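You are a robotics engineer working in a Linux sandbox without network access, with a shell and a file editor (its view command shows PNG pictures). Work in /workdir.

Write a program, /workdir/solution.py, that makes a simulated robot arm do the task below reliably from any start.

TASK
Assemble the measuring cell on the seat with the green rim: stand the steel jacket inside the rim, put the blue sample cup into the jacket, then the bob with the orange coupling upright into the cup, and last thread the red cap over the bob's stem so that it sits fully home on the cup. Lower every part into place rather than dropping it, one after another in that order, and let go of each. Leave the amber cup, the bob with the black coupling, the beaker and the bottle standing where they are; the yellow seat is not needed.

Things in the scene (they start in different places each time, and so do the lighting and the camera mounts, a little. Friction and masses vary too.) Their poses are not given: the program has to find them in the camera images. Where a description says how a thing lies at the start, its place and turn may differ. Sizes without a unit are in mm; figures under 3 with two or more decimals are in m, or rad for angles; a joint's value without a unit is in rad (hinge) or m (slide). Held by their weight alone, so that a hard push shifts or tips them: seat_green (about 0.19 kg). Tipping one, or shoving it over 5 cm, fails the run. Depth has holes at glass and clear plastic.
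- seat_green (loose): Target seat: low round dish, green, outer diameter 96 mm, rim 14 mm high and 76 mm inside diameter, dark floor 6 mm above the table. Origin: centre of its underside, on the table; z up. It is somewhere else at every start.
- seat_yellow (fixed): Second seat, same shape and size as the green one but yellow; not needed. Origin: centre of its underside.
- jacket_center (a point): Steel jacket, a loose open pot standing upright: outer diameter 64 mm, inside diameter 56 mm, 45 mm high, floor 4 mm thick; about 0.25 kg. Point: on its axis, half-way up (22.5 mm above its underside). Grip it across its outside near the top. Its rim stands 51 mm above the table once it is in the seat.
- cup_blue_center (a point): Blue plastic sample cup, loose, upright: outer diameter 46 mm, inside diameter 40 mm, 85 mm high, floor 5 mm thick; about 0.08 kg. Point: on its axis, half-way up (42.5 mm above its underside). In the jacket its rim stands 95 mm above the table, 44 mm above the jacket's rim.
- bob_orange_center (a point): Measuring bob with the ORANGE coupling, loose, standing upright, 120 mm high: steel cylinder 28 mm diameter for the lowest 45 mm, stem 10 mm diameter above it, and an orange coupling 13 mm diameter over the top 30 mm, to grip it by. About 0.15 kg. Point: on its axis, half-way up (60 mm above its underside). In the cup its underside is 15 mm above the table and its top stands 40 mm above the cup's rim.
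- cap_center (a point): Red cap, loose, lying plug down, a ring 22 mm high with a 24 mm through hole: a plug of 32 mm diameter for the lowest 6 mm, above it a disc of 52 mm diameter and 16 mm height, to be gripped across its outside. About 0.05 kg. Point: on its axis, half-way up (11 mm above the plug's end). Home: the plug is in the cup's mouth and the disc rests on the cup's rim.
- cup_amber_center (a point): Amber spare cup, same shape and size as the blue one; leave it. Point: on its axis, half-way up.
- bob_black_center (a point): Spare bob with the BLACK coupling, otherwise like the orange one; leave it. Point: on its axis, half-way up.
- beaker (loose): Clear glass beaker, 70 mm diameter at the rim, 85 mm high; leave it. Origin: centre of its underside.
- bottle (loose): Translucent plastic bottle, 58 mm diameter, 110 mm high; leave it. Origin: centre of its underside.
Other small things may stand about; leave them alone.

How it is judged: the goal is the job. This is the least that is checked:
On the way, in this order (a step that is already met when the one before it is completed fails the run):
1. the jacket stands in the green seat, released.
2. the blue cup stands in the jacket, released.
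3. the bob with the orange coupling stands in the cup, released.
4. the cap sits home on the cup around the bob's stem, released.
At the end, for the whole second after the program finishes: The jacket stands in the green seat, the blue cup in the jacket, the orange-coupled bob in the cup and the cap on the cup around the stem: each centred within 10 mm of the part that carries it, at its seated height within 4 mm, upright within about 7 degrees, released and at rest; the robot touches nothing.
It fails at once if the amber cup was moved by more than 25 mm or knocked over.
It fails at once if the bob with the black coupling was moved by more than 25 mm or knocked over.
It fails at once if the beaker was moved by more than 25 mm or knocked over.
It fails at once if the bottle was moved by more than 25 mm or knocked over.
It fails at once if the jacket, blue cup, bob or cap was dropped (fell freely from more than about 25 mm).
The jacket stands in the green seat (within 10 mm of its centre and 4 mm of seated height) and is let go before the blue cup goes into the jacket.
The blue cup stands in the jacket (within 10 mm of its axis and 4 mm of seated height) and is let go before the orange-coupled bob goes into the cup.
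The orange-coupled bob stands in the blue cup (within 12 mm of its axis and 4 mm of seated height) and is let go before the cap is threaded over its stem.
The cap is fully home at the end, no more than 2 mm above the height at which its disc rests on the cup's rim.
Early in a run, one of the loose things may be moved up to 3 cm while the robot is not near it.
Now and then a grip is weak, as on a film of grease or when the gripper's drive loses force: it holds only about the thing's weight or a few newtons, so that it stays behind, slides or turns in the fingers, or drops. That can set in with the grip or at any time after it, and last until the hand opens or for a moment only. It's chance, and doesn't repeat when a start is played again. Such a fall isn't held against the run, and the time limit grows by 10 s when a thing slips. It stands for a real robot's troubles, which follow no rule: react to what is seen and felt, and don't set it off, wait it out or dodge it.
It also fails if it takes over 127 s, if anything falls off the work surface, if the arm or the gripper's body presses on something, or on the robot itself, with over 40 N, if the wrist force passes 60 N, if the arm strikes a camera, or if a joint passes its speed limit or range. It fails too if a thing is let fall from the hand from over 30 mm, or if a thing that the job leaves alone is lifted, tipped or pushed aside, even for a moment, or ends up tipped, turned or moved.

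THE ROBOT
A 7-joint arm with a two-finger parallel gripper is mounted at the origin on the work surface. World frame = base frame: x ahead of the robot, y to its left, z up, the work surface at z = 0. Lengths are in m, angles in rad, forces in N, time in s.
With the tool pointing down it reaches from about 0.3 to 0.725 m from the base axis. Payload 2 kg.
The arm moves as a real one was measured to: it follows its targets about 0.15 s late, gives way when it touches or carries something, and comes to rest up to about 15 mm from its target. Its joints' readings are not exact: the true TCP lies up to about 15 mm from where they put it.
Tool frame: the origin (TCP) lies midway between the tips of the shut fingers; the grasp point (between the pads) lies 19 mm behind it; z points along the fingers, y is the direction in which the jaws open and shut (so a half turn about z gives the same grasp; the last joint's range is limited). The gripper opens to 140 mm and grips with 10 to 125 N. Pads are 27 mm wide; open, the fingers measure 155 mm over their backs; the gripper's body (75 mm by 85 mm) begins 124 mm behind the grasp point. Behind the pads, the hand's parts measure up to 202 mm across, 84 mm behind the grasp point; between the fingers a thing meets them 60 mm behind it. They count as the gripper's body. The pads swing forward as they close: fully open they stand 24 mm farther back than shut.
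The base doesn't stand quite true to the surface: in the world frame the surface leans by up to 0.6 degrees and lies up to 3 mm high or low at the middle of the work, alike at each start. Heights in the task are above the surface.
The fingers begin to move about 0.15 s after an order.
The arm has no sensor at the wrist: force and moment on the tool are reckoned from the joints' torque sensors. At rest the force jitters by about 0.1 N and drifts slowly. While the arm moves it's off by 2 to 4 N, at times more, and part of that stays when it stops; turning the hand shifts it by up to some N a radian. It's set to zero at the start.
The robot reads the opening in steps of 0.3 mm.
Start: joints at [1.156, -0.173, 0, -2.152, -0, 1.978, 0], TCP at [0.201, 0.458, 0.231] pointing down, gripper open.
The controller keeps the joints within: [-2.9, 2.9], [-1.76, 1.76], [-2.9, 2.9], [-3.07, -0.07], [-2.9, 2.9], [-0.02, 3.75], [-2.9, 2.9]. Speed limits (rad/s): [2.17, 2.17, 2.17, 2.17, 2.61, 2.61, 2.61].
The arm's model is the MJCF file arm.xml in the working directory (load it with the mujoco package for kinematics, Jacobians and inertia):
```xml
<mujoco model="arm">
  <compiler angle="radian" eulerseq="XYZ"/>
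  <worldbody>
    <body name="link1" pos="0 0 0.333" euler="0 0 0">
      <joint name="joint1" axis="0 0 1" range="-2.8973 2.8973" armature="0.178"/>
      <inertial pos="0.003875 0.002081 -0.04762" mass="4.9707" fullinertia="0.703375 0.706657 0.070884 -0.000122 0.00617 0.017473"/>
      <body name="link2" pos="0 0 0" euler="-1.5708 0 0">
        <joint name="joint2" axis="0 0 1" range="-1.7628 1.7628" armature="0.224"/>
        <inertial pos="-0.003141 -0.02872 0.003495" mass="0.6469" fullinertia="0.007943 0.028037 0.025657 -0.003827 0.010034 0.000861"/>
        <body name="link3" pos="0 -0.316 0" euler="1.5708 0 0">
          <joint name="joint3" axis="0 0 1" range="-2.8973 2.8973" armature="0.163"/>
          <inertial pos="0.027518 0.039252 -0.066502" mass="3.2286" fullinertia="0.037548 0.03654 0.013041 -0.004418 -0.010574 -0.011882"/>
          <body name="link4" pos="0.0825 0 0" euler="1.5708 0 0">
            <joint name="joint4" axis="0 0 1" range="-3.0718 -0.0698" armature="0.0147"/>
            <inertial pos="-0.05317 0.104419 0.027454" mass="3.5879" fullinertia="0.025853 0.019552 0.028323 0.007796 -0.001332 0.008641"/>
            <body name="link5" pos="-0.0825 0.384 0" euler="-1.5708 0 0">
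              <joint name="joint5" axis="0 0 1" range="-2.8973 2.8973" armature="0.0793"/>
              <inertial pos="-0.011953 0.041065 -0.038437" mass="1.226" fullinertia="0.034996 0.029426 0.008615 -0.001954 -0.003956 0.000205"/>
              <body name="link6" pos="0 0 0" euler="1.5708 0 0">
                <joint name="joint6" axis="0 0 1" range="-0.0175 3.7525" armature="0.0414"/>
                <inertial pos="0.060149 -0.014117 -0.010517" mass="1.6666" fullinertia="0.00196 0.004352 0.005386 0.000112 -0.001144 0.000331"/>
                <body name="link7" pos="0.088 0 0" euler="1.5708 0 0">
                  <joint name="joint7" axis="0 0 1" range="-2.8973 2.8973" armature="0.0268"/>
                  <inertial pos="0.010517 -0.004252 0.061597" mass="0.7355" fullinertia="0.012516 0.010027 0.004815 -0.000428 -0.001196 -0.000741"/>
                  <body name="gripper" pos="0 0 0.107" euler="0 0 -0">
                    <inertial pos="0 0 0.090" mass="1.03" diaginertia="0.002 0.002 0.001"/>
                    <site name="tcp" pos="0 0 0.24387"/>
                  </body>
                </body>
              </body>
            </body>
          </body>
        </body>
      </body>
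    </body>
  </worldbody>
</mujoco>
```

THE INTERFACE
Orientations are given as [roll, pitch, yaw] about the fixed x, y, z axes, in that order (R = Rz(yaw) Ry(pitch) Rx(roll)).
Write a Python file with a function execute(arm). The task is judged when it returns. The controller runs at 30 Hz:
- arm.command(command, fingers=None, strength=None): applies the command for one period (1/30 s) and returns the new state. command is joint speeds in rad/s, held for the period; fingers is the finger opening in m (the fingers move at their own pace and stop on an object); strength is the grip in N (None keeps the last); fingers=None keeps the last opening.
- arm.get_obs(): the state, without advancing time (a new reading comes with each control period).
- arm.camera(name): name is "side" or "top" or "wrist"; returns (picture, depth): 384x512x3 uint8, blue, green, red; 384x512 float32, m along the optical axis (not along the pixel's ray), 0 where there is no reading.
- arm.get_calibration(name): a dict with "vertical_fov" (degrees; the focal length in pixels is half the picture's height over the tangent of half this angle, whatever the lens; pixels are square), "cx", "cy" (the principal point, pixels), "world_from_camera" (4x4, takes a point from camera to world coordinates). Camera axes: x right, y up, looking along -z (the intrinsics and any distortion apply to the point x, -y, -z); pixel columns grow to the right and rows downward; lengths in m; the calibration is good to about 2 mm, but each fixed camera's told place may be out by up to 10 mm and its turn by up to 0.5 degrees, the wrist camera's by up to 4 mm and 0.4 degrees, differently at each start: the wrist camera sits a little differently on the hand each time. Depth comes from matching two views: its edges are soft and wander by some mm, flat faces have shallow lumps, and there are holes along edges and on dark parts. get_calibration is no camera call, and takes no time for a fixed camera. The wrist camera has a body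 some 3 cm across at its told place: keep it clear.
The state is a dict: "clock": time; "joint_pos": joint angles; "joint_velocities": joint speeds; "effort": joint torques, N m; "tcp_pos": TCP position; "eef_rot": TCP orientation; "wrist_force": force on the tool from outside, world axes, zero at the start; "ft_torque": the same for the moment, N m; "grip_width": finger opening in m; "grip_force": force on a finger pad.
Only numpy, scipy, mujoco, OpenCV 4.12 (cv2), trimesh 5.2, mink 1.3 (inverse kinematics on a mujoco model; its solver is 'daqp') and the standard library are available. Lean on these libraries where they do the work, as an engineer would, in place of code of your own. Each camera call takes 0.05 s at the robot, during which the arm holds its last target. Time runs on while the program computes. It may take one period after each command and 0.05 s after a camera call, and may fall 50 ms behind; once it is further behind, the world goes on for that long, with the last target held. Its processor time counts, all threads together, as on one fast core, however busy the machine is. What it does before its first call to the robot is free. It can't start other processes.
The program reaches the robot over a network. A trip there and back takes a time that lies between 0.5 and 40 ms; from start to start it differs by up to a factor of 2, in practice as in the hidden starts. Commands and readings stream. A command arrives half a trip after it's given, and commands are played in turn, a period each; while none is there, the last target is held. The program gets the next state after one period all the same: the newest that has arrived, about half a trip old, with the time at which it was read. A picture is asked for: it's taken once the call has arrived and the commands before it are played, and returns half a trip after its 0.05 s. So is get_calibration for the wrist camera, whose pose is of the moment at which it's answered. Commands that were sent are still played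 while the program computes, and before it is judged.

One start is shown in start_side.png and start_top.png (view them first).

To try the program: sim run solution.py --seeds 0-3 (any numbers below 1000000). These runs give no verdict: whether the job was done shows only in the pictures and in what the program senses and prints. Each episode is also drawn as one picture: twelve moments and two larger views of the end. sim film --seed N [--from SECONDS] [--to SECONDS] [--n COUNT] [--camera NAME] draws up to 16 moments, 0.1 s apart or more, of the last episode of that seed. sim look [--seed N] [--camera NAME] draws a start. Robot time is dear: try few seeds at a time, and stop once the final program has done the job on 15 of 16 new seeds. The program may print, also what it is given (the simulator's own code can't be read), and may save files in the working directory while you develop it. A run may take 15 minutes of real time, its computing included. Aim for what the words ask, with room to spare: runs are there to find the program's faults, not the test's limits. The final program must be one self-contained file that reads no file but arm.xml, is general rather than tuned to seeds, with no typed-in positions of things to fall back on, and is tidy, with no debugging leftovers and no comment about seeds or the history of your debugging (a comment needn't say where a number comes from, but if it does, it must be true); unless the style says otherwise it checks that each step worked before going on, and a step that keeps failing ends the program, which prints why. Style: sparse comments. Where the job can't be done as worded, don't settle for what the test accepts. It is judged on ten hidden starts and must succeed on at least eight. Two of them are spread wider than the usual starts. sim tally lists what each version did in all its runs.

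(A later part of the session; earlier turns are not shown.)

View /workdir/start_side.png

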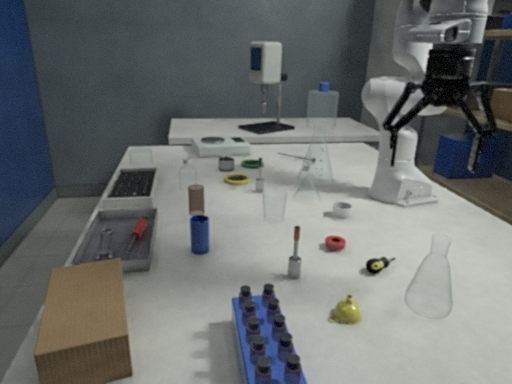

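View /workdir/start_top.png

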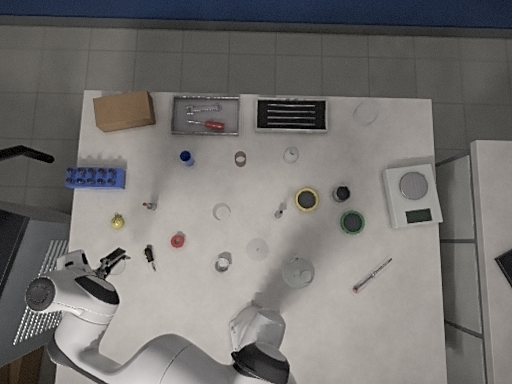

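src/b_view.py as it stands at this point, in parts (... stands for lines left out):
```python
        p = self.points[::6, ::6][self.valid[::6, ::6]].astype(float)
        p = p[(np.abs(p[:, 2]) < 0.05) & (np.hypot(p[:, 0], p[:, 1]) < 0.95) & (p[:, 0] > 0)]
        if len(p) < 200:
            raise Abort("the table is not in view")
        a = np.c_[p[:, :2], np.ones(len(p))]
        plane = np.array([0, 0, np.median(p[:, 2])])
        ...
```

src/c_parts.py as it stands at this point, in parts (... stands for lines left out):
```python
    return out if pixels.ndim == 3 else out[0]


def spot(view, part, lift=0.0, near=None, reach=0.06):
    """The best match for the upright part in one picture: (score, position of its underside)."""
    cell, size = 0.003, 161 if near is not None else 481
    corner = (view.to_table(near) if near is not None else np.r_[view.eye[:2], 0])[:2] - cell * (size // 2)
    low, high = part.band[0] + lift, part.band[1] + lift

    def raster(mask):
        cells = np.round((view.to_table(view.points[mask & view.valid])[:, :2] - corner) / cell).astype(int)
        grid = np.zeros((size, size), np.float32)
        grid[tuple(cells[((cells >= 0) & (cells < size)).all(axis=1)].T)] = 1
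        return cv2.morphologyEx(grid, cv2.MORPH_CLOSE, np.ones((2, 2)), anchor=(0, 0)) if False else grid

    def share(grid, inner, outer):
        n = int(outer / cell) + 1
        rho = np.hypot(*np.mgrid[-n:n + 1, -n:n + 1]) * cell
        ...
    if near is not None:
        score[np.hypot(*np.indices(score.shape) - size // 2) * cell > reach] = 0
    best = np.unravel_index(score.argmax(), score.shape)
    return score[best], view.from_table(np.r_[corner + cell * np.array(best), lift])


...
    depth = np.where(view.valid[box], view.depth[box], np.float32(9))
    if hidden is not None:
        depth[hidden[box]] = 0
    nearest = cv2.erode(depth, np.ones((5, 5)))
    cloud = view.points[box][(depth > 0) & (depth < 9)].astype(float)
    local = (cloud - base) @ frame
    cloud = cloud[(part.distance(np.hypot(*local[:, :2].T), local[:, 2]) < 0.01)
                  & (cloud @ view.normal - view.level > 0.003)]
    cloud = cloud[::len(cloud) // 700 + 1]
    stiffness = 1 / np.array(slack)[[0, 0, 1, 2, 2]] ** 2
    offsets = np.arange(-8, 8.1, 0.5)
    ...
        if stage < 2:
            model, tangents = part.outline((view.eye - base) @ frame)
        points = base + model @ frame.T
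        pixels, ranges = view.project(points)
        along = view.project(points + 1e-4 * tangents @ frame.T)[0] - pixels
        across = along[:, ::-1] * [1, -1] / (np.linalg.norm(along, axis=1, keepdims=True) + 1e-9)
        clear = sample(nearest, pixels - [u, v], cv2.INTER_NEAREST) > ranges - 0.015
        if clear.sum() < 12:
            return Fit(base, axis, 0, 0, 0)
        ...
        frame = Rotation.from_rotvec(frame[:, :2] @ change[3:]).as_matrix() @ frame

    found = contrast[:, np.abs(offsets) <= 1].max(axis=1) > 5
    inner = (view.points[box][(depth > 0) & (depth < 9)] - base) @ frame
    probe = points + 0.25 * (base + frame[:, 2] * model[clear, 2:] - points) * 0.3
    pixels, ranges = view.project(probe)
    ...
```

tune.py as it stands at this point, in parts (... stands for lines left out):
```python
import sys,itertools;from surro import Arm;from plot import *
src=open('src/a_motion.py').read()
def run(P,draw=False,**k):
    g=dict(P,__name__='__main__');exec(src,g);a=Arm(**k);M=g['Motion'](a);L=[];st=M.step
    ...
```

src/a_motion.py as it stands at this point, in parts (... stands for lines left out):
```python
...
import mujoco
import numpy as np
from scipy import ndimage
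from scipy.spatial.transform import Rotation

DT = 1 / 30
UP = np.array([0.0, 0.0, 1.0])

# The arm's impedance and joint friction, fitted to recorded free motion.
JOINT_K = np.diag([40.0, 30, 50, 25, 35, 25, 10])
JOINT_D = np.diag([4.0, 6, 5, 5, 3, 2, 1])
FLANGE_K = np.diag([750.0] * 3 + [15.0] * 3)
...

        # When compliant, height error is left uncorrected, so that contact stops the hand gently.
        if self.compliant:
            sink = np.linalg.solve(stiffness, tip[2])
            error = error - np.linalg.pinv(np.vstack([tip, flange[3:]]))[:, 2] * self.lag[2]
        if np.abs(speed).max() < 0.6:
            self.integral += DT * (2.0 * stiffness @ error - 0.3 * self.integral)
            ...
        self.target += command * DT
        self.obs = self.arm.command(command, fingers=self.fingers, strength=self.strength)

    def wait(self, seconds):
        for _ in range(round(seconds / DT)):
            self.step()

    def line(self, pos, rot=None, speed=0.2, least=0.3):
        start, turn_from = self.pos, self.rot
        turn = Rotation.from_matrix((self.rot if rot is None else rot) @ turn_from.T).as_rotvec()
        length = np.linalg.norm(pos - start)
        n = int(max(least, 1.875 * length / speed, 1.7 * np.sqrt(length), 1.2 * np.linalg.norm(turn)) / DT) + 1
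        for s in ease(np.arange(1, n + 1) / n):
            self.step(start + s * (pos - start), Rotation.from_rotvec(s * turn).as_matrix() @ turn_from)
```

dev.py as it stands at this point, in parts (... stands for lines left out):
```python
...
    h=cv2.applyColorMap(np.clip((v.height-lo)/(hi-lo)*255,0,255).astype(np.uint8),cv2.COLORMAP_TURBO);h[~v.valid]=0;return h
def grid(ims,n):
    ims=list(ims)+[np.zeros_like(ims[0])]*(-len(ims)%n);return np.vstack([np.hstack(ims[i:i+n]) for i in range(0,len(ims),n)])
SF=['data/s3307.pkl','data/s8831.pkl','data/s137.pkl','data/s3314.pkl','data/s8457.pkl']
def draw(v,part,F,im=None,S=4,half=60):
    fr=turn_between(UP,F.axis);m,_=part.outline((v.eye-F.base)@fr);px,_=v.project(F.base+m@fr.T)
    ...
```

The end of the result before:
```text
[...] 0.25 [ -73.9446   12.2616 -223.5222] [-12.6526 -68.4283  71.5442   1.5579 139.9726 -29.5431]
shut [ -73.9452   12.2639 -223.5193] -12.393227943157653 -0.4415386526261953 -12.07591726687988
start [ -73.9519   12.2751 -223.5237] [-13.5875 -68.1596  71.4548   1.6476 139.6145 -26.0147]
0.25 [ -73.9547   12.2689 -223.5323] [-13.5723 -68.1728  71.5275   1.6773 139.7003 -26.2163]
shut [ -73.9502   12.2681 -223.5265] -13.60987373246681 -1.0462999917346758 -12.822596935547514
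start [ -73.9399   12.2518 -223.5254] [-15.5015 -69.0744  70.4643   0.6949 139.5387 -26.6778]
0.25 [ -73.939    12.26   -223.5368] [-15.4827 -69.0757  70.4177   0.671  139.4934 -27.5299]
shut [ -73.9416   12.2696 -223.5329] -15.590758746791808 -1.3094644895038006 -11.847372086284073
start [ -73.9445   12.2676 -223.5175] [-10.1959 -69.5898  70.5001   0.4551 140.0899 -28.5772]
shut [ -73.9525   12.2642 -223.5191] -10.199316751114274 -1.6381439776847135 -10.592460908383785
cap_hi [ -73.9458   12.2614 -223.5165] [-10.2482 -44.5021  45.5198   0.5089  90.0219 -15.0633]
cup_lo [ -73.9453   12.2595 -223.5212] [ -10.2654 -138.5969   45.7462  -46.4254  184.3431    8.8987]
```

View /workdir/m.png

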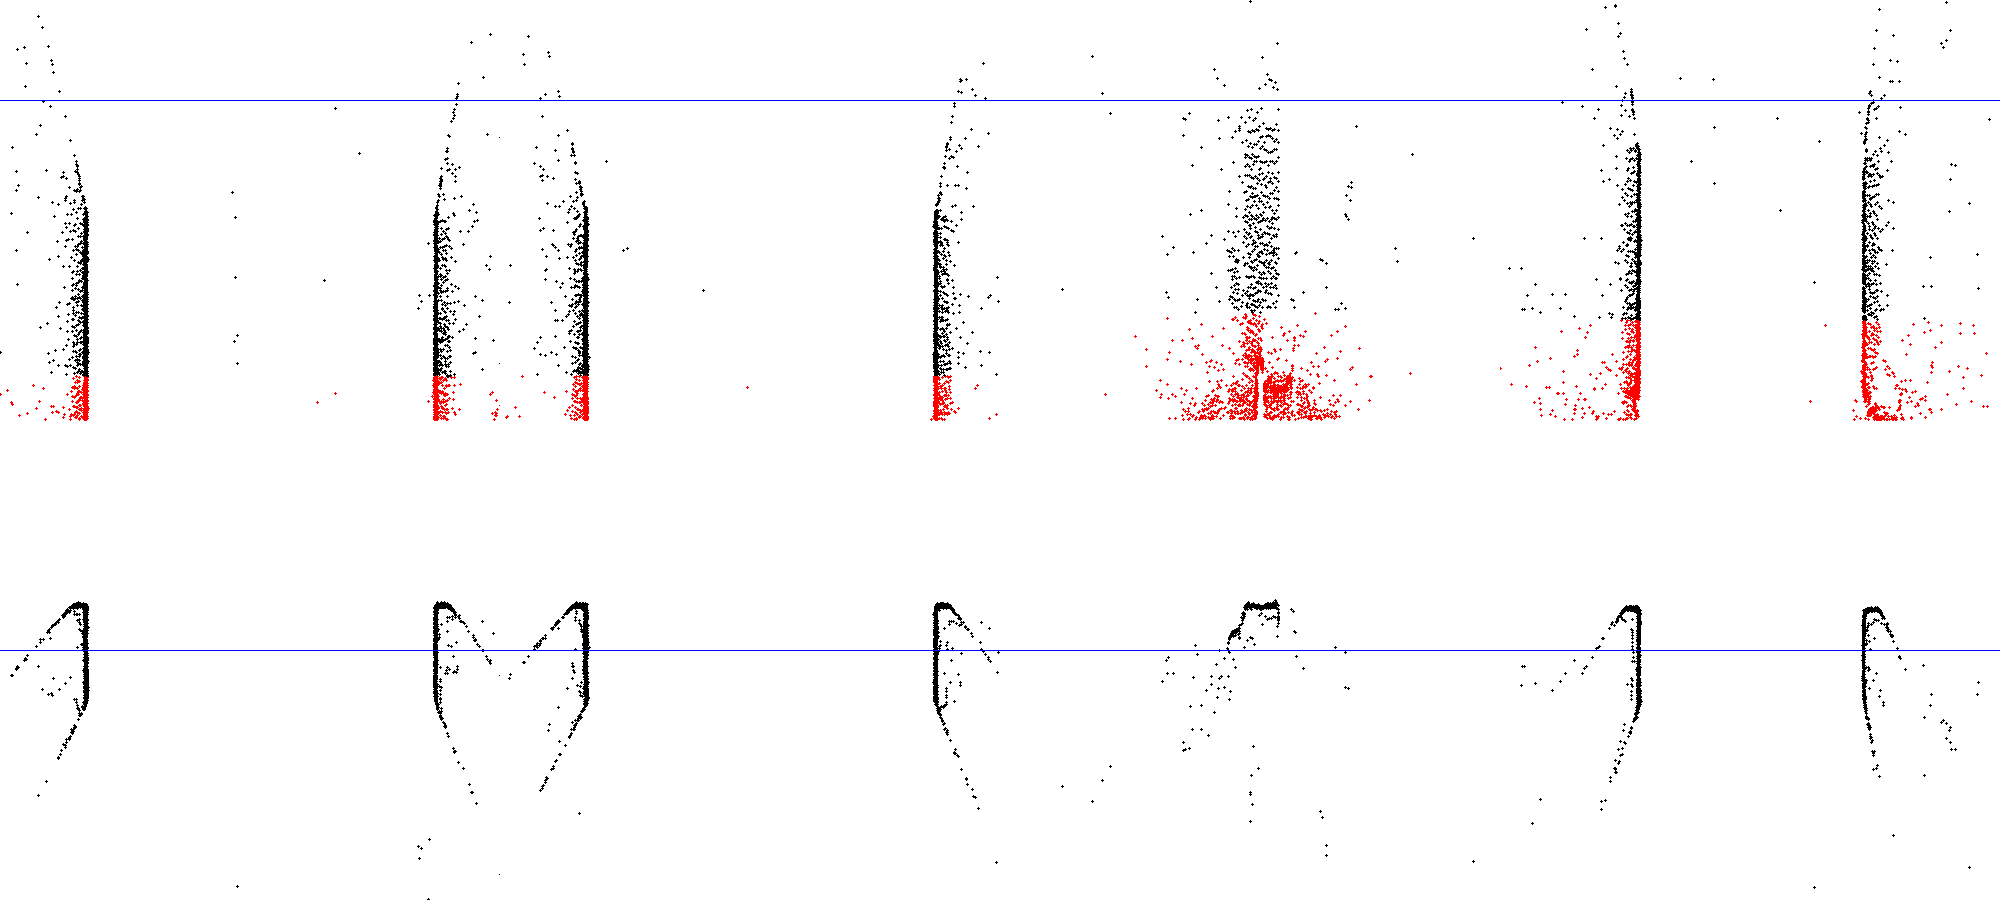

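```bash
cd /workdir; cat > src/b_view.py <<'E'


class View:
    """One RGB-D picture, its pose corrected so that the table it shows is level at z = 0."""

    def __init__(self, picture, depth, calibration, level=True):
        self.picture, self.depth, self.valid = picture, depth, depth > 0
        self.focal = depth.shape[0] / 2 / np.tan(np.radians(calibration["vertical_fov"]) / 2)
        self.centre = np.array([calibration["cx"], calibration["cy"]])
        pose = np.array(calibration["world_from_camera"])
        self.rot, self.eye = pose[:3, :3] * [1, -1, -1], pose[:3, 3]
        cols, rows = ((np.arange(n) - c) / self.focal for n, c in zip(depth.shape[::-1], self.centre))
        local = cv2.merge([depth * np.float32(cols), depth * np.float32(rows)[:, None], depth])
        self.tilt = np.eye(3)
        if level:
            self.level(local[::6, ::6][self.valid[::6, ::6]] @ self.rot.T + self.eye)
        self.points = cv2.transform(local, np.c_[self.rot, self.eye])
        self.height = self.points[..., 2]
        self.hsv = cv2.cvtColor(cv2.GaussianBlur(picture, (3, 3), 0.7), cv2.COLOR_BGR2HSV)
        table = (self.valid & (np.abs(self.height) < 0.004))[::6, ::6]
        self.brightness = np.median(self.hsv[::6, ::6, 2][table]) if table.any() else 128

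    def level(self, p):
        p = p[(np.abs(p[:, 2]) < 0.05) & (np.hypot(p[:, 0], p[:, 1]) < 0.95) & (p[:, 0] > 0)]
        if len(p) < 200:
            raise Failure("the table is not in view")
        a = np.c_[p[:, :2], np.ones(len(p))]
        plane = np.array([0, 0, np.percentile(p[:, 2], 40)])
        for band in (0.02, 0.012, 0.007, 0.004, 0.003, 0.0025):
            near = np.abs(p[:, 2] - a @ plane) < band
            plane = np.linalg.lstsq(a[near], p[near, 2], rcond=None)[0]
        normal = unit(np.r_[-plane[:2], 1])
        self.tilt = turn_between(normal, UP)
        self.rot = self.tilt @ self.rot
        self.eye = np.r_[self.eye[:2], normal @ self.eye - plane[2] * normal[2]]

    def project(self, points):
        local = (points - self.eye) @ self.rot
        return local[..., :2] / np.maximum(local[..., 2:], 1e-3) * self.focal + self.centre, local[..., 2]

    def read(self, image, points):
        """The image's values where the points appear (0 outside it), and the points' depths."""
        pixels, ranges = self.project(points)
        u, v = np.round(pixels).astype(int).T
        rows, cols = image.shape
        inside = (u >= 0) & (u < cols) & (v >= 0) & (v < rows)
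        return image[v * inside, u * inside] * inside, ranges


def fingertip_offset(view):
    """Where the open fingertips appear, less where they are, for a view posed in the tool frame."""
    p = view.points[view.valid]
    p = p[(p[:, 2] > -0.065) & (p[:, 2] < -0.01) & (np.abs(p[:, 0]) < 0.025) & (np.abs(np.abs(p[:, 1]) - 0.07) < 0.015)]
    found = []
    for side in (p[p[:, 1] < 0], p[p[:, 1] > 0]):
        if len(side) < 100:
            raise Abort("the fingertips are not in the wrist camera's view")
        front = np.percentile(side[:, 0], 10)
        face = np.median(side[side[:, 0] > front + 0.005, 1])
        tip = np.percentile(side[np.abs(side[:, 1] - face) < 0.0007, 2], 99.5)
        found.append([front + PAD_WIDTH / 2, face, tip + setback(FULL_OPENING)])
    return np.mean(found, axis=0)


def setback(opening):
    """How far behind the TCP the fingertips stand at this opening."""
    return 0.0999 - np.sqrt(0.1 ** 2 - (opening / 2 - 0.005) ** 2)


def hand_boxes(opening):
    """The hand in the tool frame: rows of x range, range of |y|, and distance behind the TCP."""
    half, back = opening / 2, setback(opening)
    return np.array([(-0.014, 0.014, half, half + 0.008, back - 0.004),
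                     (-0.02, 0.02, 0, half + 0.022, back + 0.048),
                     (-0.02, 0.02, 0, max(half + 0.036, 0.064), back + 0.062),
                     (-0.04, 0.04, 0, 0.064, 0.138),
                     (-0.1, 0.045, 0, 0.07, 0.2)])


class Obstacles:
    """The space that no picture has seen through. This includes glass, which gives no depth."""

    CELL = np.array([0.006, 0.006, 0.01])
    CORNER = np.array([0.0, -0.75, 0.012])

    def __init__(self):
        self.full = np.ones((145, 251, 28), bool)
        x, y = (np.indices(self.full.shape[:2]).T * self.CELL[:2] + self.CORNER[:2]).T
        self.xy = np.dstack([x, y])
        self.zone = (np.hypot(x, y) > 0.2) & (np.hypot(x, y) < 0.87)
        self.full[~self.zone] = False

    def voxels(self, grid):
        index = np.argwhere(grid)
        return index, index * self.CELL + self.CORNER

    def heights(self):
        count = self.full.shape[2] - self.full[..., ::-1].argmax(axis=2)
        return np.where(self.full.any(axis=2), self.CORNER[2] + (count - 0.3) * self.CELL[2], 0)

    def carve(self, view, margin):
        depth = cv2.erode(cv2.medianBlur(view.depth, 3), np.ones((2 * margin + 1,) * 2))
        index, points = self.voxels(self.full)
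        seen, ranges = view.read(depth, points)
        self.full[tuple(index[seen > ranges + 0.004].T)] = False

    def update(self, view, hand):
        """Takes in a wrist view, in which things may have moved. hand masks the hand and its load."""
        self.carve(view, 2)
        pixels = np.round(view.project(self.voxels(self.full)[1])[0] / 2).astype(int)
        size = np.array(view.depth.shape[::-1])
        known = np.zeros(size[::-1] // 2, np.uint8)
        known[tuple(pixels[((pixels >= 0) & (pixels < size // 2)).all(axis=1)].T[::-1])] = 1
        known = cv2.resize(cv2.dilate(known, np.ones((5, 5))), tuple(size), interpolation=cv2.INTER_NEAREST)
        holes = cv2.morphologyEx(np.uint8(~view.valid & ~hand & (known == 0)), cv2.MORPH_OPEN, np.ones((5, 5)))
        if holes.any():
            tops = ndimage.maximum_filter(self.heights(), 13) * self.zone
            index, points = self.voxels(tops[..., None] > self.CORNER[2] + np.arange(28) * self.CELL[2])
            new = view.read(cv2.dilate(holes, np.ones((9, 9))), points)[0] > 0
            self.full[tuple(index[new].T)] = True
        steady = cv2.morphologyEx(view.depth, cv2.MORPH_GRADIENT, np.ones((3, 3))) < 0.02
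        solid = view.points[view.valid & steady & ~hand & (view.height > 0.01)]
        index = np.round((solid - self.CORNER) / self.CELL).astype(int)
        self.full[tuple(index[((index >= 0) & (index < self.full.shape)).all(axis=1)].T)] = True

    def around(self, centre, inner, outer):
        heights, distance = self.heights(), np.linalg.norm(self.xy - centre[:2], axis=2)
        chosen = (heights > 0) & (distance > inner) & (distance < outer)
        return np.c_[self.xy[chosen], heights[chosen]]

    def clearances(self, tcp, opening, yaws, own_radius):
        """Sideways room for the hand, pointing down at tcp, for each yaw."""
        cells = self.around(tcp, own_radius + 0.011, 0.16) - tcp
        x = np.outer(np.cos(yaws), cells[:, 0]) + np.outer(np.sin(yaws), cells[:, 1])
        y = np.abs(np.outer(np.sin(yaws), cells[:, 0]) - np.outer(np.cos(yaws), cells[:, 1]))
        room = np.full(len(yaws), 0.1)
        for x0, x1, y0, y1, behind in hand_boxes(opening):
            gaps = np.sqrt(np.maximum(np.maximum(x0 - x, x - x1), 0) ** 2
                           + np.maximum(np.maximum(y0 - y, y - y1), 0) ** 2
                           + np.maximum(behind - cells[:, 2], 0) ** 2)
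            room = np.minimum(room, gaps.min(axis=1, initial=1))
        return room

    def ceiling(self, path, width):
        """The highest obstacle within width of the path."""
        heights = self.heights()
        distance = cKDTree(path[:, :2]).query(self.xy[heights > 0], distance_upper_bound=width)[0]
        return heights[heights > 0][distance < width].max(initial=0)
E
python - <<'E'
s=open('src/c_parts.py').read()
a=s.index('def spot');b=s.index('    def share(')
s=s[:a]+'''def spot(view, part, lift=0.0, near=None, reach=0.06):
    """The best match for the upright part in one picture: (score, position of its underside)."""
    cell, size = 0.003, 101 if near is not None else 361
    corner = (near if near is not None else view.eye)[:2] - cell * (size // 2)
    low, high = part.band[0] + lift, part.band[1] + lift

    def raster(mask):
        cells = np.round((view.points[mask & view.valid][:, :2] - corner) / cell).astype(int)
        grid = np.zeros((size, size), np.float32)
        grid[tuple(cells[((cells >= 0) & (cells < size)).all(axis=1)].T)] = 1
        return grid

'''+s[b:]
s=s.replace('view.from_table(np.r_[corner + cell * np.array(best), lift])','np.r_[corner + cell * np.array(best), lift]')
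s=s.replace('''< 0.01)
                  & (cloud @ view.normal - view.level > 0.003)]''','''< 0.01) & (cloud[:, 2] > 0.003)]''')
a=s.index('    inner = (view.points[box]')
s=s[:a]+'''    pixels, ranges = view.project(points)
    solid = sample(cv2.erode(depth, np.ones((7, 7))), pixels - [u, v], cv2.INTER_NEAREST) < ranges + 0.015
    return Fit(base, frame[:, 2], found.mean(), clear.mean(), solid.mean())
'''
s=s.replace("nearest = cv2.erode(depth, np.ones((5, 5)))","nearest = cv2.erode(depth, np.ones((3, 3)))")
open('src/c_parts.py','w').write(s)
s=open('src/a_motion.py').read()
s=s.replace("from scipy.spatial.transform","from scipy.spatial import cKDTree\nfrom scipy.spatial.transform")
s=s.replace("UP = np.array([0.0, 0.0, 1.0])\n","UP = np.array([0.0, 0.0, 1.0])\nFULL_OPENING = 0.14\nPAD_WIDTH = 0.027\n")
s=s.replace("            sink = np.linalg.solve(stiffness, tip[2])\n","")
s=s[:s.index("    def wait(")]
s+='''    def wait(self, seconds):
        for _ in range(round(seconds / DT)):
            self.step()

    def settle(self, tolerance=0.0015, longest=0.8):
        self.wait(0.15)
        for _ in range(round(longest / DT)):
            if np.linalg.norm(self.lag) < tolerance and np.abs(self.obs["joint_velocities"]).max() < 0.02:
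                break
            self.step()

    def line(self, pos, rot, speed):
        """Poses along a straight move, one for each period."""
        start, turn_from = self.pos, self.rot
        turn = Rotation.from_matrix(rot @ turn_from.T).as_rotvec()
        length = np.linalg.norm(pos - start)
        duration = max(0.25, 1.875 * length / speed, 1.9 * np.sqrt(length), 1.1 * np.linalg.norm(turn),
                       0.9 * np.sqrt(np.linalg.norm(turn)))
        return [(start + s * (pos - start), Rotation.from_rotvec(s * turn).as_matrix() @ turn_from)
                for s in ease(np.linspace(0, 1, int(duration / DT) + 2)[1:])]

    def arc(self, pos, rot, speed):
        """Poses along a move around the base, which keeps the hand away from it and joint 7 in range."""
        def split(p, r):
            yaw = yaw_of(r)
            lean = Rotation.from_matrix(r @ hand_down(yaw).T).as_rotvec()
            return np.r_[np.hypot(*p[:2]), bearing(p), p[2], wrap(yaw - bearing(p)), lean]

        a, b = split(self.pos, self.rot), split(pos, rot)
        d = np.abs(b - a)
        length = np.linalg.norm([d[0], d[1] * (a[0] + b[0]) / 2, d[2]])
        duration = max(0.25, 1.875 * length / speed, 1.9 * np.sqrt(length), 1.2 * d[1], 1.05 * d[3],
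                       0.9 * np.sqrt(d[3]), 1.3 * np.linalg.norm(d[4:]))
        poses = []
        for s in ease(np.linspace(0, 1, int(duration / DT) + 2)[1:]):
            r, angle, z, yaw, *lean = a + s * (b - a)
            poses.append((np.array([r * np.cos(angle), r * np.sin(angle), z]),
                          Rotation.from_rotvec(lean).as_matrix() @ hand_down(angle + yaw)))
        return poses
'''
open('src/a_motion.py','w').write(s)
E
cat > src/d_task.py <<'E'


STANDING = (0.003, 0.0005, 0.002)
LOOSE = (0.002, 0.006, 0.06)


class Assembler:
    """Works in the table's frame; each look measures how the arm's readings differ from it there."""

    def __init__(self, arm):
        self.arm, self.motion, self.obstacles = arm, Motion(arm), Obstacles()
        self.where = {}
        self.held = self.grip = None
        self.corrections = []
        self.offset, self.tilt = np.zeros(3), np.eye(3)
        self.calibrate()

    def calibrate(self):
        picture, depth = self.arm.camera("wrist")
        calibration = dict(self.arm.get_calibration("wrist"))
        tool = np.eye(4)
        tool[:3, 3], tool[:3, :3] = self.motion.tool()
        calibration["world_from_camera"] = np.linalg.inv(tool) @ calibration["world_from_camera"]
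        view = View(picture, depth, calibration, level=False)
        self.mount_rot, self.told_eye = view.rot, view.eye
        self.mount_eye = view.eye - fingertip_offset(view)

    # Seeing

    def look(self, settle=True):
        if settle:
            self.motion.settle()
        picture, depth = self.arm.camera("wrist")
        calibration = self.arm.get_calibration("wrist")
        view = View(picture, depth, calibration)
        self.tool_rot = view.rot @ self.mount_rot.T
        self.tool_pos = view.eye - self.tool_rot @ self.mount_eye
        read_pos = np.array(calibration["world_from_camera"])[:3, 3] - view.tilt.T @ self.tool_rot @ self.told_eye
        self.offset, self.tilt = self.tool_pos - read_pos, view.tilt
        self.corrections.append((self.tool_pos, self.offset, self.tilt))
        local = cv2.transform(view.points, np.c_[self.tool_rot.T, -self.tool_rot.T @ self.tool_pos])
        x, y, z = np.abs(local[..., 0]), np.abs(local[..., 1]), local[..., 2]
        half = self.motion.obs["grip_width"] / 2
        fingers = (z < 0) & (x < 0.022) & (y > half - 0.001) & (y < half + 0.012)
        view.hand = view.valid & (fingers | (z < -0.05) & (x < 0.045) & (y < 0.11))
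        self.view = view
        return view

    def note_obstacles(self):
        view = self.view
        hand = view.hand
        if self.held:
            hand = hand | view.valid & (view.height > self.held_pose()[0][2] - 0.02)
        self.obstacles.update(view, cv2.dilate(np.uint8(hand), np.ones((15, 15))) > 0)

    def find(self, part, lift=0.0, near=None, reach=0.06):
        score, base = spot(self.view, part, lift, near, reach)
        if score < (0.45 if part is JACKET else 0.3):
            return None
        fit = fit_part(self.view, part, base, UP, STANDING, self.view.hand)
        fit.score = score
        return fit if fit.good else None

    def survey(self, parts):
        best = {}
        angles = np.linspace(0.7, -0.7, 4)
        for angle in angles if bearing(self.motion.pos) > 0 else angles[::-1]:
            pos = np.array([0.59 * np.cos(angle), 0.59 * np.sin(angle), 0.3])
            self.follow(self.motion.arc(pos, hand_down(angle), 0.7))
            self.look()
            self.note_obstacles()
            for part in parts:
                fit = self.find(part)
                if fit and 0.28 < np.hypot(*fit.base[:2]) < 0.78 and fit.score > best.get(part, 0):
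                    best[part], self.where[part] = fit.score, fit.base
        return [part for part in parts if part not in best]

    # Moving

    def pose(self):
        return self.motion.pos + self.offset, self.tilt @ self.motion.rot

    def follow(self, poses, force_limit=22):
        motion = self.motion
        before = motion.obs["wrist_force"].copy()
        for pos, rot in poses:
            motion.step(pos, rot)
            if np.linalg.norm(motion.obs["wrist_force"] - before) > force_limit:
                self.relax()
                raise Failure("the hand ran into something")
            if self.held and abs(motion.obs["grip_width"] - 2 * self.held.grip_radius) > 0.006:
                raise Failure(f"the {self.held.name} slipped from the fingers")

    def relax(self):
        self.follow(self.motion.line(self.motion.tool()[0], self.motion.rot, 0.2), np.inf)

    def move(self, pos, rot=None, speed=0.25, force_limit=22):
        rot = self.motion.rot if rot is None else self.tilt.T @ rot
        self.follow(self.motion.line(pos - self.offset, rot, speed), force_limit)

    def travel(self, pos, rot, speed):
        """Goes to above pos, no lower than pos and high enough to clear everything on the way."""
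        _, offset, tilt = min(reversed(self.corrections), key=lambda c: round(np.linalg.norm((c[0] - pos)[:2]) / 0.05))
        path = np.array([p for p, _ in self.motion.arc(pos - offset, tilt.T @ rot, 0.2)]) + offset
        hanging = (self.grip[0][2] if self.held else 0)
        half = self.motion.obs["grip_width"] / 2
        safe = 0.022 + max(self.obstacles.ceiling(path, 0.06) + hanging,
                           self.obstacles.ceiling(path, max(half, (self.motion.fingers or 0) / 2) + 0.03),
                           self.obstacles.ceiling(path, 0.12) - 0.05)
        safe = min(safe, 0.33)
        here = self.pose()[0]
        if here[2] < safe - 0.003:
            self.move(np.r_[here[:2], safe], speed=0.3)
        self.follow(self.motion.arc(np.r_[pos[:2], max(pos[2], safe)] - offset, tilt.T @ rot, speed))
        self.offset, self.tilt = offset, tilt

    def best_yaw(self, tcp, opening, own_radius, liked):
        yaws = bearing(tcp) + np.linspace(-1.75, 1.75, 41)
        room = self.obstacles.clearances(tcp, opening, yaws, own_radius)
        best = np.argmax(np.minimum(room, 0.028) - 0.003 * np.abs(wrap(yaws - liked)))
        return yaws[best], room[best]

    def set_fingers(self, opening, strength=None):
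        motion = self.motion
        motion.fingers, motion.strength = opening, strength or motion.strength
        motion.wait(0.27)
        for _ in range(30):
            width = motion.obs["grip_width"]
            motion.wait(2 * DT)
            if abs(motion.obs["grip_width"] - width) < 0.0004:
                break

    # Handling

    def held_pose(self):
        base, axis = self.grip
        return self.tool_pos + self.tool_rot @ base, self.tool_rot @ axis

    def measure_grip(self):
        """Refits the held part in the latest view. Returns how far it has moved in the fingers."""
        part, (base, axis) = self.held, self.held_pose()
        fits = [fit_part(self.view, part, base, axis, LOOSE, self.view.hand)]
        if fits[0].edges < 0.8 or not fits[0].good or np.linalg.norm(fits[0].base - base) > 0.003:
            fits += [fit_part(self.view, part, base - slid * axis, axis, LOOSE, self.view.hand)
                     for slid in (0.008, 0.016, 0.024)]
        fit = max(fits, key=lambda f: f.good + f.edges * f.surface)
        if not fit.good:
            raise Failure(f"the {part.name} is not where it was gripped")
        self.grip = (fit.base - self.tool_pos) @ self.tool_rot, fit.axis @ self.tool_rot
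        return np.linalg.norm(fit.base - base)

    def hand_pose_for(self, base, yaw):
        """The tool pose that holds the part upright with its underside at base."""
        rot = hand_down(yaw)
        rot = turn_between(rot @ self.grip[1], UP) @ rot
        return base - rot @ self.grip[0], rot

    def pick(self, part):
        opening = 2 * part.grip_radius + 0.026
        grip_height = part.grip_at - setback(2 * part.grip_radius)
        self.motion.fingers = opening
        base = self.where[part]
        yaw = bearing(base) + wrap(yaw_of(self.pose()[1]) - bearing(self.motion.pos)) / 2
        for _ in range(3):
            yaw, room = self.best_yaw(base + UP * grip_height, opening, part.radius, yaw)
            self.travel(base + UP * (part.top + 0.05), hand_down(yaw), 0.7)
            self.look()
            self.note_obstacles()
            fit = self.find(part, near=base)
            if not fit:
                del self.where[part]
                raise Failure(f"the {part.name} is not where it was seen")
            moved, base = np.linalg.norm(fit.base - base), fit.base
            self.where[part] = base
            if moved < 0.012:
                break
        yaw, room = self.best_yaw(base + UP * grip_height, opening, part.radius, yaw)
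        if room < 0.002:
            raise Failure(f"there is no room for the fingers around the {part.name}")
        rot = hand_down(yaw)
        if abs(wrap(yaw - yaw_of(self.pose()[1]))) > 0.1:
            self.travel(np.r_[base[:2], self.pose()[0][2]], rot, 0.5)
        self.move(base + UP * (part.top + 0.012), rot, 0.3)
        self.look()
        fit = self.find(part, near=base, reach=0.04)
        if not fit or np.linalg.norm(fit.base - base) > 0.009:
            raise Failure(f"the {part.name} has moved")
        base = fit.base
        if np.linalg.norm((self.pose()[0] - base)[:2]) > 0.003:
            self.move(base + UP * (part.top + 0.01), rot)
        self.move(base + UP * grip_height, rot, 0.12, force_limit=12)
        self.motion.settle()
        self.set_fingers(0.0, part.strength)
        if abs(self.motion.obs["grip_width"] - 2 * part.grip_radius) > 0.004:
            raise Failure(f"the fingers did not close on the {part.name}")

        self.held, self.grip = part, (np.array([0, 0, grip_height]), -UP)
        self.motion.weight = 9.81 * part.mass
        self.move(base + UP * (grip_height + 0.014), speed=0.08)
        self.look()
        if self.measure_grip() > 0.005:
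            raise Failure(f"the {part.name} slides in the fingers")

    def locate_target(self, part):
        """Where the part's underside belongs, from the latest view of what carries it."""
        carrier = CUP if part is CAP else STACK[STACK.index(part) - 1]
        for item in [carrier] + [BOB] * (part is CAP):
            fit = self.find(item, item.seated, self.where[item])
            if not fit:
                raise Failure(f"cannot see the {item.name}")
            self.where[item] = fit.base
        centre = self.where[carrier]
        if part is CAP:
            centre = centre + 0.4 * (self.where[BOB] - centre)
        return np.r_[centre[:2], part.seated]

    def place(self, part):
        below = STACK[:STACK.index(part)]
        entry = max(item.seated + item.top for item in below)
        opening = 2 * part.grip_radius + 0.02
        target = np.r_[self.where[below[-1]][:2], part.seated]
        yaw = bearing(target) + wrap(yaw_of(self.pose()[1]) - bearing(self.motion.pos)) / 2
        yaw, _ = self.best_yaw(target + UP * self.grip[0][2], opening, SEAT.radius, yaw)

        # Stop a little past the target, so that the part does not hide it from the camera.
        past = 0.035 * np.array([np.cos(yaw), np.sin(yaw), 0])
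        self.travel(*self.hand_pose_for(np.r_[target[:2], entry + 0.035] + past, yaw), 0.45)
        self.look()
        self.measure_grip()
        self.note_obstacles()
        target = self.locate_target(part)
        yaw, room = self.best_yaw(target + UP * self.grip[0][2], opening, SEAT.radius, yaw)
        if room < 0.002:
            raise Failure("there is no room for the fingers at the seat")
        if self.held_pose()[0][2] > entry + 0.05 or abs(wrap(yaw - yaw_of(self.tool_rot))) > 0.1:
            height = self.held_pose()[0][2]
            self.move(*self.hand_pose_for(np.r_[target[:2], height], yaw))
            self.move(*self.hand_pose_for(np.r_[target[:2], entry + 0.03], yaw))
            self.look()
            self.measure_grip()
            target = self.refine_target(part, target)
        self.move(*self.hand_pose_for(np.r_[target[:2], entry + 0.012], yaw))
        self.look()
        self.measure_grip()
        target = self.refine_target(part, target)
        if np.linalg.norm((self.held_pose()[0] - target)[:2]) > 0.001:
            self.move(*self.hand_pose_for(np.r_[target[:2], entry + 0.008], yaw))
            self.motion.settle(0.001)

        self.lower(*self.hand_pose_for(target, yaw))
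        self.look(settle=False)
        short = self.held_pose()[0][2] - target[2]
        if short > 0.003:
            self.measure_grip()
            short = self.held_pose()[0][2] - target[2]
        if short > 0.003:
            self.move(*self.hand_pose_for(np.r_[target[:2], entry + 0.02], yaw), 0.12)
            raise Failure(f"the {part.name} stopped {short * 1000:.0f} mm above its place")
        self.where[part] = target
        self.release(opening)

    def refine_target(self, part, target):
        carrier = CUP if part is CAP else STACK[STACK.index(part) - 1]
        fit = fit_part(self.view, carrier, self.where[carrier], UP, (0.0015, 0.0005, 0.002), self.view.hand)
        shift = (fit.base - self.where[carrier]) * [1, 1, 0]
        if not fit.good or np.linalg.norm(shift) > 0.005:
            return target
        self.where[carrier] = self.where[carrier] + shift
        return target + shift

    def lower(self, pos, rot):
        """Lowers to pos and a little beyond, stopping on contact."""
        motion = self.motion
        pos, rot, start = pos - self.offset, self.tilt.T @ rot, motion.pos
        length = start[2] - pos[2]
        done = speed = 0.0
        motion.compliant = True
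        try:
            while done < length + 0.007 and motion.lag[2] > -0.0045:
                speed = min(speed + 0.2 * DT, 0.06, np.sqrt(0.018 ** 2 + 0.25 * max(length - 0.004 - done, 0)))
                done += speed * DT
                sideways = ease(done / 0.006) * (pos - start) * [1, 1, 0]
                self.follow([(start + sideways - UP * done, rot)])
            motion.wait(0.15)
            self.follow(motion.line(np.r_[motion.pos[:2], motion.obs["tcp_pos"][2] - 0.0015], rot, 0.1))
        finally:
            motion.compliant = False

    def release(self, opening):
        part, self.held, self.motion.weight = self.held, None, 0.0
        self.motion.compliant = True
        self.set_fingers(opening)
        self.motion.compliant = False
        if self.motion.obs["grip_width"] < opening - 0.004:
            raise Abort(f"the fingers did not let go of the {part.name}")

    def withdraw(self, height):
        pos, rot = self.pose()
        self.move(np.r_[pos[:2], max(height, pos[2])], speed=0.25)

    def in_place(self, part):
        carrier = CUP if part is CAP else STACK[STACK.index(part) - 1]
        fit = self.find(part, part.seated, self.where[carrier], 0.015)
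        if not fit:
            return False
        fit = fit_part(self.view, part, fit.base, UP, (0.002, 0.004, 0.03), self.view.hand)
        top = fit.base + fit.axis * part.top
        seated = (fit.good and np.linalg.norm((fit.base - self.where[carrier])[:2]) < 0.009
                  and abs(top[2] - part.seated - part.top) < (0.002 if part is CAP else 0.0035) and fit.axis[2] > np.cos(0.08))
        if seated:
            self.where[part] = np.r_[fit.base[:2], part.seated]
        return seated

    def run(self):
        for name, margin in (("top", 4), ("side", 5)):
            self.obstacles.carve(View(*self.arm.camera(name), self.arm.get_calibration(name)), margin)
        missing = self.survey(STACK)
        if missing:
            raise Abort(f"cannot find the {missing[0].name}")
        for part in STACK[1:]:
            self.pick(part)
            self.place(part)
            self.withdraw(max(p.seated + p.top for p in STACK[:STACK.index(part) + 1]) + 0.04)
            self.look()
            self.note_obstacles()
            if not self.in_place(part):
                raise Abort(f"the {part.name} is not in place")


def execute(arm):
    try:
        Assembler(arm).run()
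        print("The cell is assembled.")
    except (Abort, Failure) as reason:
        print(f"Stopped: {reason}.")
E
cat > src/z_debug.py <<'E'

import pickle,zlib,traceback
np.set_printoptions(precision=1,suppress=True,linewidth=200)
D=dict(log=[],views=[],fits=[],ev=[]);A=[None]
def now():return round(A[0].motion.obs['clock'],2) if A[0] else 0
def P(*a):D['ev'].append(' '.join(map(str,(now(),)+a)))
_step=Motion.step
def step(s,*a):_step(s,*a);D['log'].append(dict(s.obs,lag=s.lag,ref=s.pos,qt=s.target.copy(),held=A[0].held.name if A[0] and A[0].held else ''))
Motion.step=step
_vi=View.__init__
def vi(s,p,d,c,**k):
    s.n=len(D['views']);D['views'].append((now(),p,d,dict(c),k));_vi(s,p,d,c,**k)
View.__init__=vi
_fit=fit_part
def fit_part(v,part,base,axis,slack,*a,**k):
    f=_fit(v,part,base,axis,slack,*a,**k);D['fits'].append((v.n,part.name,base,axis,slack,dict(vars(f))))
    P('     fit',v.n,part.name,f.base*1e3,'d',(f.base-base)*1e3,'ax',np.degrees(f.axis[:2]),'e%.2f v%.2f s%.2f'%(f.edges,f.seen,f.surface));return f
def wrapm(name):
    if not hasattr(Assembler,name):return
    f=getattr(Assembler,name)
    def g(s,*a,**k):
        A[0]=s
        if name in LOUD:P(name,*[getattr(x,'name','') for x in a])
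        try:r=f(s,*a,**k)
        except (Failure,Abort) as e:
            if not hasattr(e,'said'):e.said=1;P('!!',name,e)
            raise
        if name=='best_yaw':P('   yaw',round(r[0]-bearing(a[0]),2),'room',round(r[1]*1e3))
        if name=='measure_grip':P('   grip',s.grip[0]*1e3,np.degrees(s.grip[1][:2]),'w',round(s.motion.obs['grip_width']*1e3,1),'f',round(s.motion.obs['grip_force'],1),'held at',s.held_pose()[0]*1e3)
        if name=='lower':P('   lowered short',round((s.motion.obs['tcp_pos']+s.offset-a[0])[2]*1e3,1),'lag',s.motion.lag*1e3)
        if name=='travel':P('   travelled',s.pose()[0]*1e3)
        if name=='in_place':P('   in_place',a[0].name,r, *([(s.where[a[0]]-s.where[CUP if a[0] is CAP else STACK[STACK.index(a[0])-1]])[:2]*1e3] if r else []))
        if name=='survey':D['map']=s.obstacles.heights()
        return r
    setattr(Assembler,name,g)
LOUD=('pick','place','lower','release','survey','recover','stand_up','set_down','search','turn_over')
for n in LOUD+('best_yaw','measure_grip','travel','in_place','run'):wrapm(n)
_ex=execute
def execute(arm):
    try:_ex(arm)
    except Exception:print(traceback.format_exc())
    k=zlib.crc32(arm.get_calibration('top')['world_from_camera'].tobytes())%10000
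    print('id',k,'t',now());print(*[e for e in D['ev'] if '!!' in e or 'in_place' in e],sep='\n')
    D['map2']=A[0].obstacles.heights()
    open(f'data/r{k}.txt','w').write('\n'.join(D['ev'])+'\n');pickle.dump(D,open(f'data/r{k}.pkl','wb'))
E
cat > build.sh <<'E'
cat src/[a-y]_*.py > solution.py; cat solution.py src/z_debug.py > dbg.py
E
sh build.sh
cat > dev.py <<'E'
import pickle,glob,time,sys
exec(open('solution.py').read())
np.set_printoptions(precision=1,suppress=True,linewidth=170)
def tool(o):return o['tcp_pos'],Rotation.from_euler('xyz',o['eef_rot']).as_matrix()
def cm(H,hi=.2):return cv2.applyColorMap(np.clip(H/hi*255,0,255).astype(np.uint8),cv2.COLORMAP_TURBO)
def hm(v,hi=.14):
    h=cm(v.height+.01,hi);h[~v.valid]=0;return h
def mapim(H):return cv2.resize(cm(H[::-1,::-1],.25),None,fx=3,fy=3,interpolation=cv2.INTER_NEAREST)
def grid(ims,n):
    ims=list(ims)+[np.zeros_like(ims[0])]*(-len(ims)%n);return np.vstack([np.hstack(ims[i:i+n]) for i in range(0,len(ims),n)])
SF=['data/s3307.pkl','data/s8831.pkl','data/s137.pkl','data/s3314.pkl','data/s8457.pkl']
PART={p.name:p for p in STACK}
def rv(D,n):
    t,p,d,c,k=D['views'][n];return View(p,d,c,**k)
def draw(v,part,F,S=2.5,half=64,txt=''):
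    fr=turn_between(UP,F.axis);m,_=part.outline((v.eye-F.base)@fr);px,_=v.project(F.base+m@fr.T)
    c=np.clip(v.project(F.base+F.axis*part.top/2)[0].astype(int),half,[512-half,384-half])-half
    im=cv2.resize(cv2.convertScaleAbs(v.picture[c[1]:c[1]+2*half,c[0]:c[0]+2*half],alpha=1.3),None,fx=S,fy=S,interpolation=cv2.INTER_CUBIC)
    for p in (px-c+.5)*S-.5:cv2.circle(im,tuple(np.round(p).astype(int)),1,(0,255,255),-1)
    cv2.putText(im,f'{txt} e{F.edges:.2f} v{F.seen:.2f} s{F.surface:.2f}',(2,14),0,.45,(0,0,255));return im
E
cat > t3.py <<'E'
exec(open('dev.py').read())
ims=[]
for f in SF:
    S=pickle.load(open(f,'rb'))[1];O=Obstacles();t0=time.time()
    for s,m in zip(S,(4,5)):O.carve(View(*s[1],s[2]),m)
    t1=time.time()
    s=S[2];c=dict(s[2]);T=np.eye(4);T[:3,3],T[:3,:3]=tool(s[3]);c['world_from_camera']=np.linalg.inv(T)@c['world_from_camera']
    print(fingertip_offset(View(*s[1],c,level=False))*1e3)
    for s in S[3:7]:
        t2=time.time();v=View(*s[1],s[2]);t3=time.time();O.update(v,cv2.dilate(np.uint8(v.valid&(v.depth<.25)),np.ones((15,15)))>0);t4=time.time()
        r=[(p.name,)+spot(v,p) for p in STACK];print(' ',*[f'{n} {s:.2f} {b[:2]*1e3}' for n,s,b in r if s>.15],'| %.3f %.3f %.3f %.3f'%(t1-t0,t3-t2,t4-t3,time.time()-t4))
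    ims.append(mapim(O.heights()))
cv2.imwrite('m.png',grid(ims,2))
E
OMP_NUM_THREADS=1 python t3.py
```

View /workdir/m.png

```text
[ 2.6  4.3 -3.6]
  jacket 0.87 [437.8 261.7] bob 0.24 [446.8  54.7] | 0.192 0.005 0.022 0.078
  jacket 0.87 [436.8 261.5] blue cup 0.64 [ 484.8 -197.5] bob 0.75 [448.8  51.5] | 0.192 0.004 0.020 0.077
  green seat 0.82 [ 395.3 -399.7] jacket 0.65 [428.3 239.3] blue cup 0.47 [ 482.3 -198.7] bob 0.71 [446.3  47.3] cap 0.95 [ 491.3 -321.7] | 0.192 0.004 0.053 0.068
  blue cup 0.36 [ 481.6 -202.7] cap 0.87 [ 487.6 -322.7] | 0.192 0.004 0.017 0.070
[ 3.9  1.1 -2.2]
  blue cup 0.16 [593.8 657.7] bob 0.84 [677.8 210.7] cap 0.89 [533.8 138.7] | 0.096 0.003 0.019 0.071
  jacket 0.15 [583.8 558.5] bob 0.75 [682.8 207.5] cap 0.89 [535.8 138.5] | 0.096 0.005 0.019 0.072
  green seat 0.72 [ 389.3 -453.7] jacket 0.80 [ 533.3 -330.7] blue cup 0.67 [ 458.3 -339.7] bob 0.76 [683.3 206.3] cap 0.77 [539.3 134.3] | 0.096 0.004 0.050 0.071
  green seat 0.58 [ 388.6 -457.7] jacket 0.96 [ 535.6 -331.7] blue cup 0.74 [ 457.6 -343.7] | 0.096 0.004 0.046 0.071
[ 1.   1.6 -3.5]
  blue cup 0.61 [470.8 333.7] cap 0.94 [494.8 165.7] | 0.098 0.003 0.017 0.069
  jacket 0.91 [505.8 -68.5] blue cup 0.64 [472.8 333.5] bob 0.82 [ 577.8 -152.5] cap 0.91 [493.8 162.5] | 0.098 0.003 0.015 0.066
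  green seat 0.64 [ 320.3 -273.7] jacket 0.90 [485.3 -66.7] bob 0.76 [ 578.3 -156.7] cap 0.94 [494.3 164.3] | 0.098 0.003 0.047 0.070
  green seat 0.64 [ 322.6 -277.7] jacket 0.79 [487.6 -67.7] bob 0.76 [ 580.6 -157.7] | 0.098 0.003 0.017 0.067
[-0.1  1.6 -0.4]
  jacket 0.41 [701.8  51.7] bob 0.95 [398.8 183.7] | 0.100 0.004 0.018 0.068
  green seat 0.48 [ 595.8 -263.5] jacket 0.57 [700.8  48.5] blue cup 0.65 [ 478.8 -182.5] bob 0.81 [397.8 186.5] | 0.100 0.004 0.018 0.069
  jacket 0.62 [692.3  65.3] blue cup 0.53 [ 476.3 -186.7] cap 0.92 [ 512.3 -426.7] | 0.100 0.003 0.046 0.072
  jacket 0.16 [ 478.6 -175.7] blue cup 0.64 [ 475.6 -184.7] cap 0.92 [ 511.6 -427.7] | 0.100 0.003 0.019 0.078
[-2.   0.7 -1.8]
  jacket 0.93 [329.8 333.7] bob 0.78 [560.8 378.7] cap 0.91 [692.8  81.7] | 0.155 0.005 0.024 0.076
  jacket 0.81 [331.8 333.5] bob 0.81 [559.8 378.5] cap 0.91 [694.8  81.5] | 0.155 0.004 0.020 0.074
  green seat 0.68 [ 413.3 -366.7] blue cup 0.59 [ 617.3 -288.7] cap 0.78 [695.3  80.3] | 0.155 0.004 0.022 0.079
  green seat 0.60 [ 415.6 -367.7] blue cup 0.67 [ 619.6 -289.7] | 0.155 0.003 0.022 0.075
```

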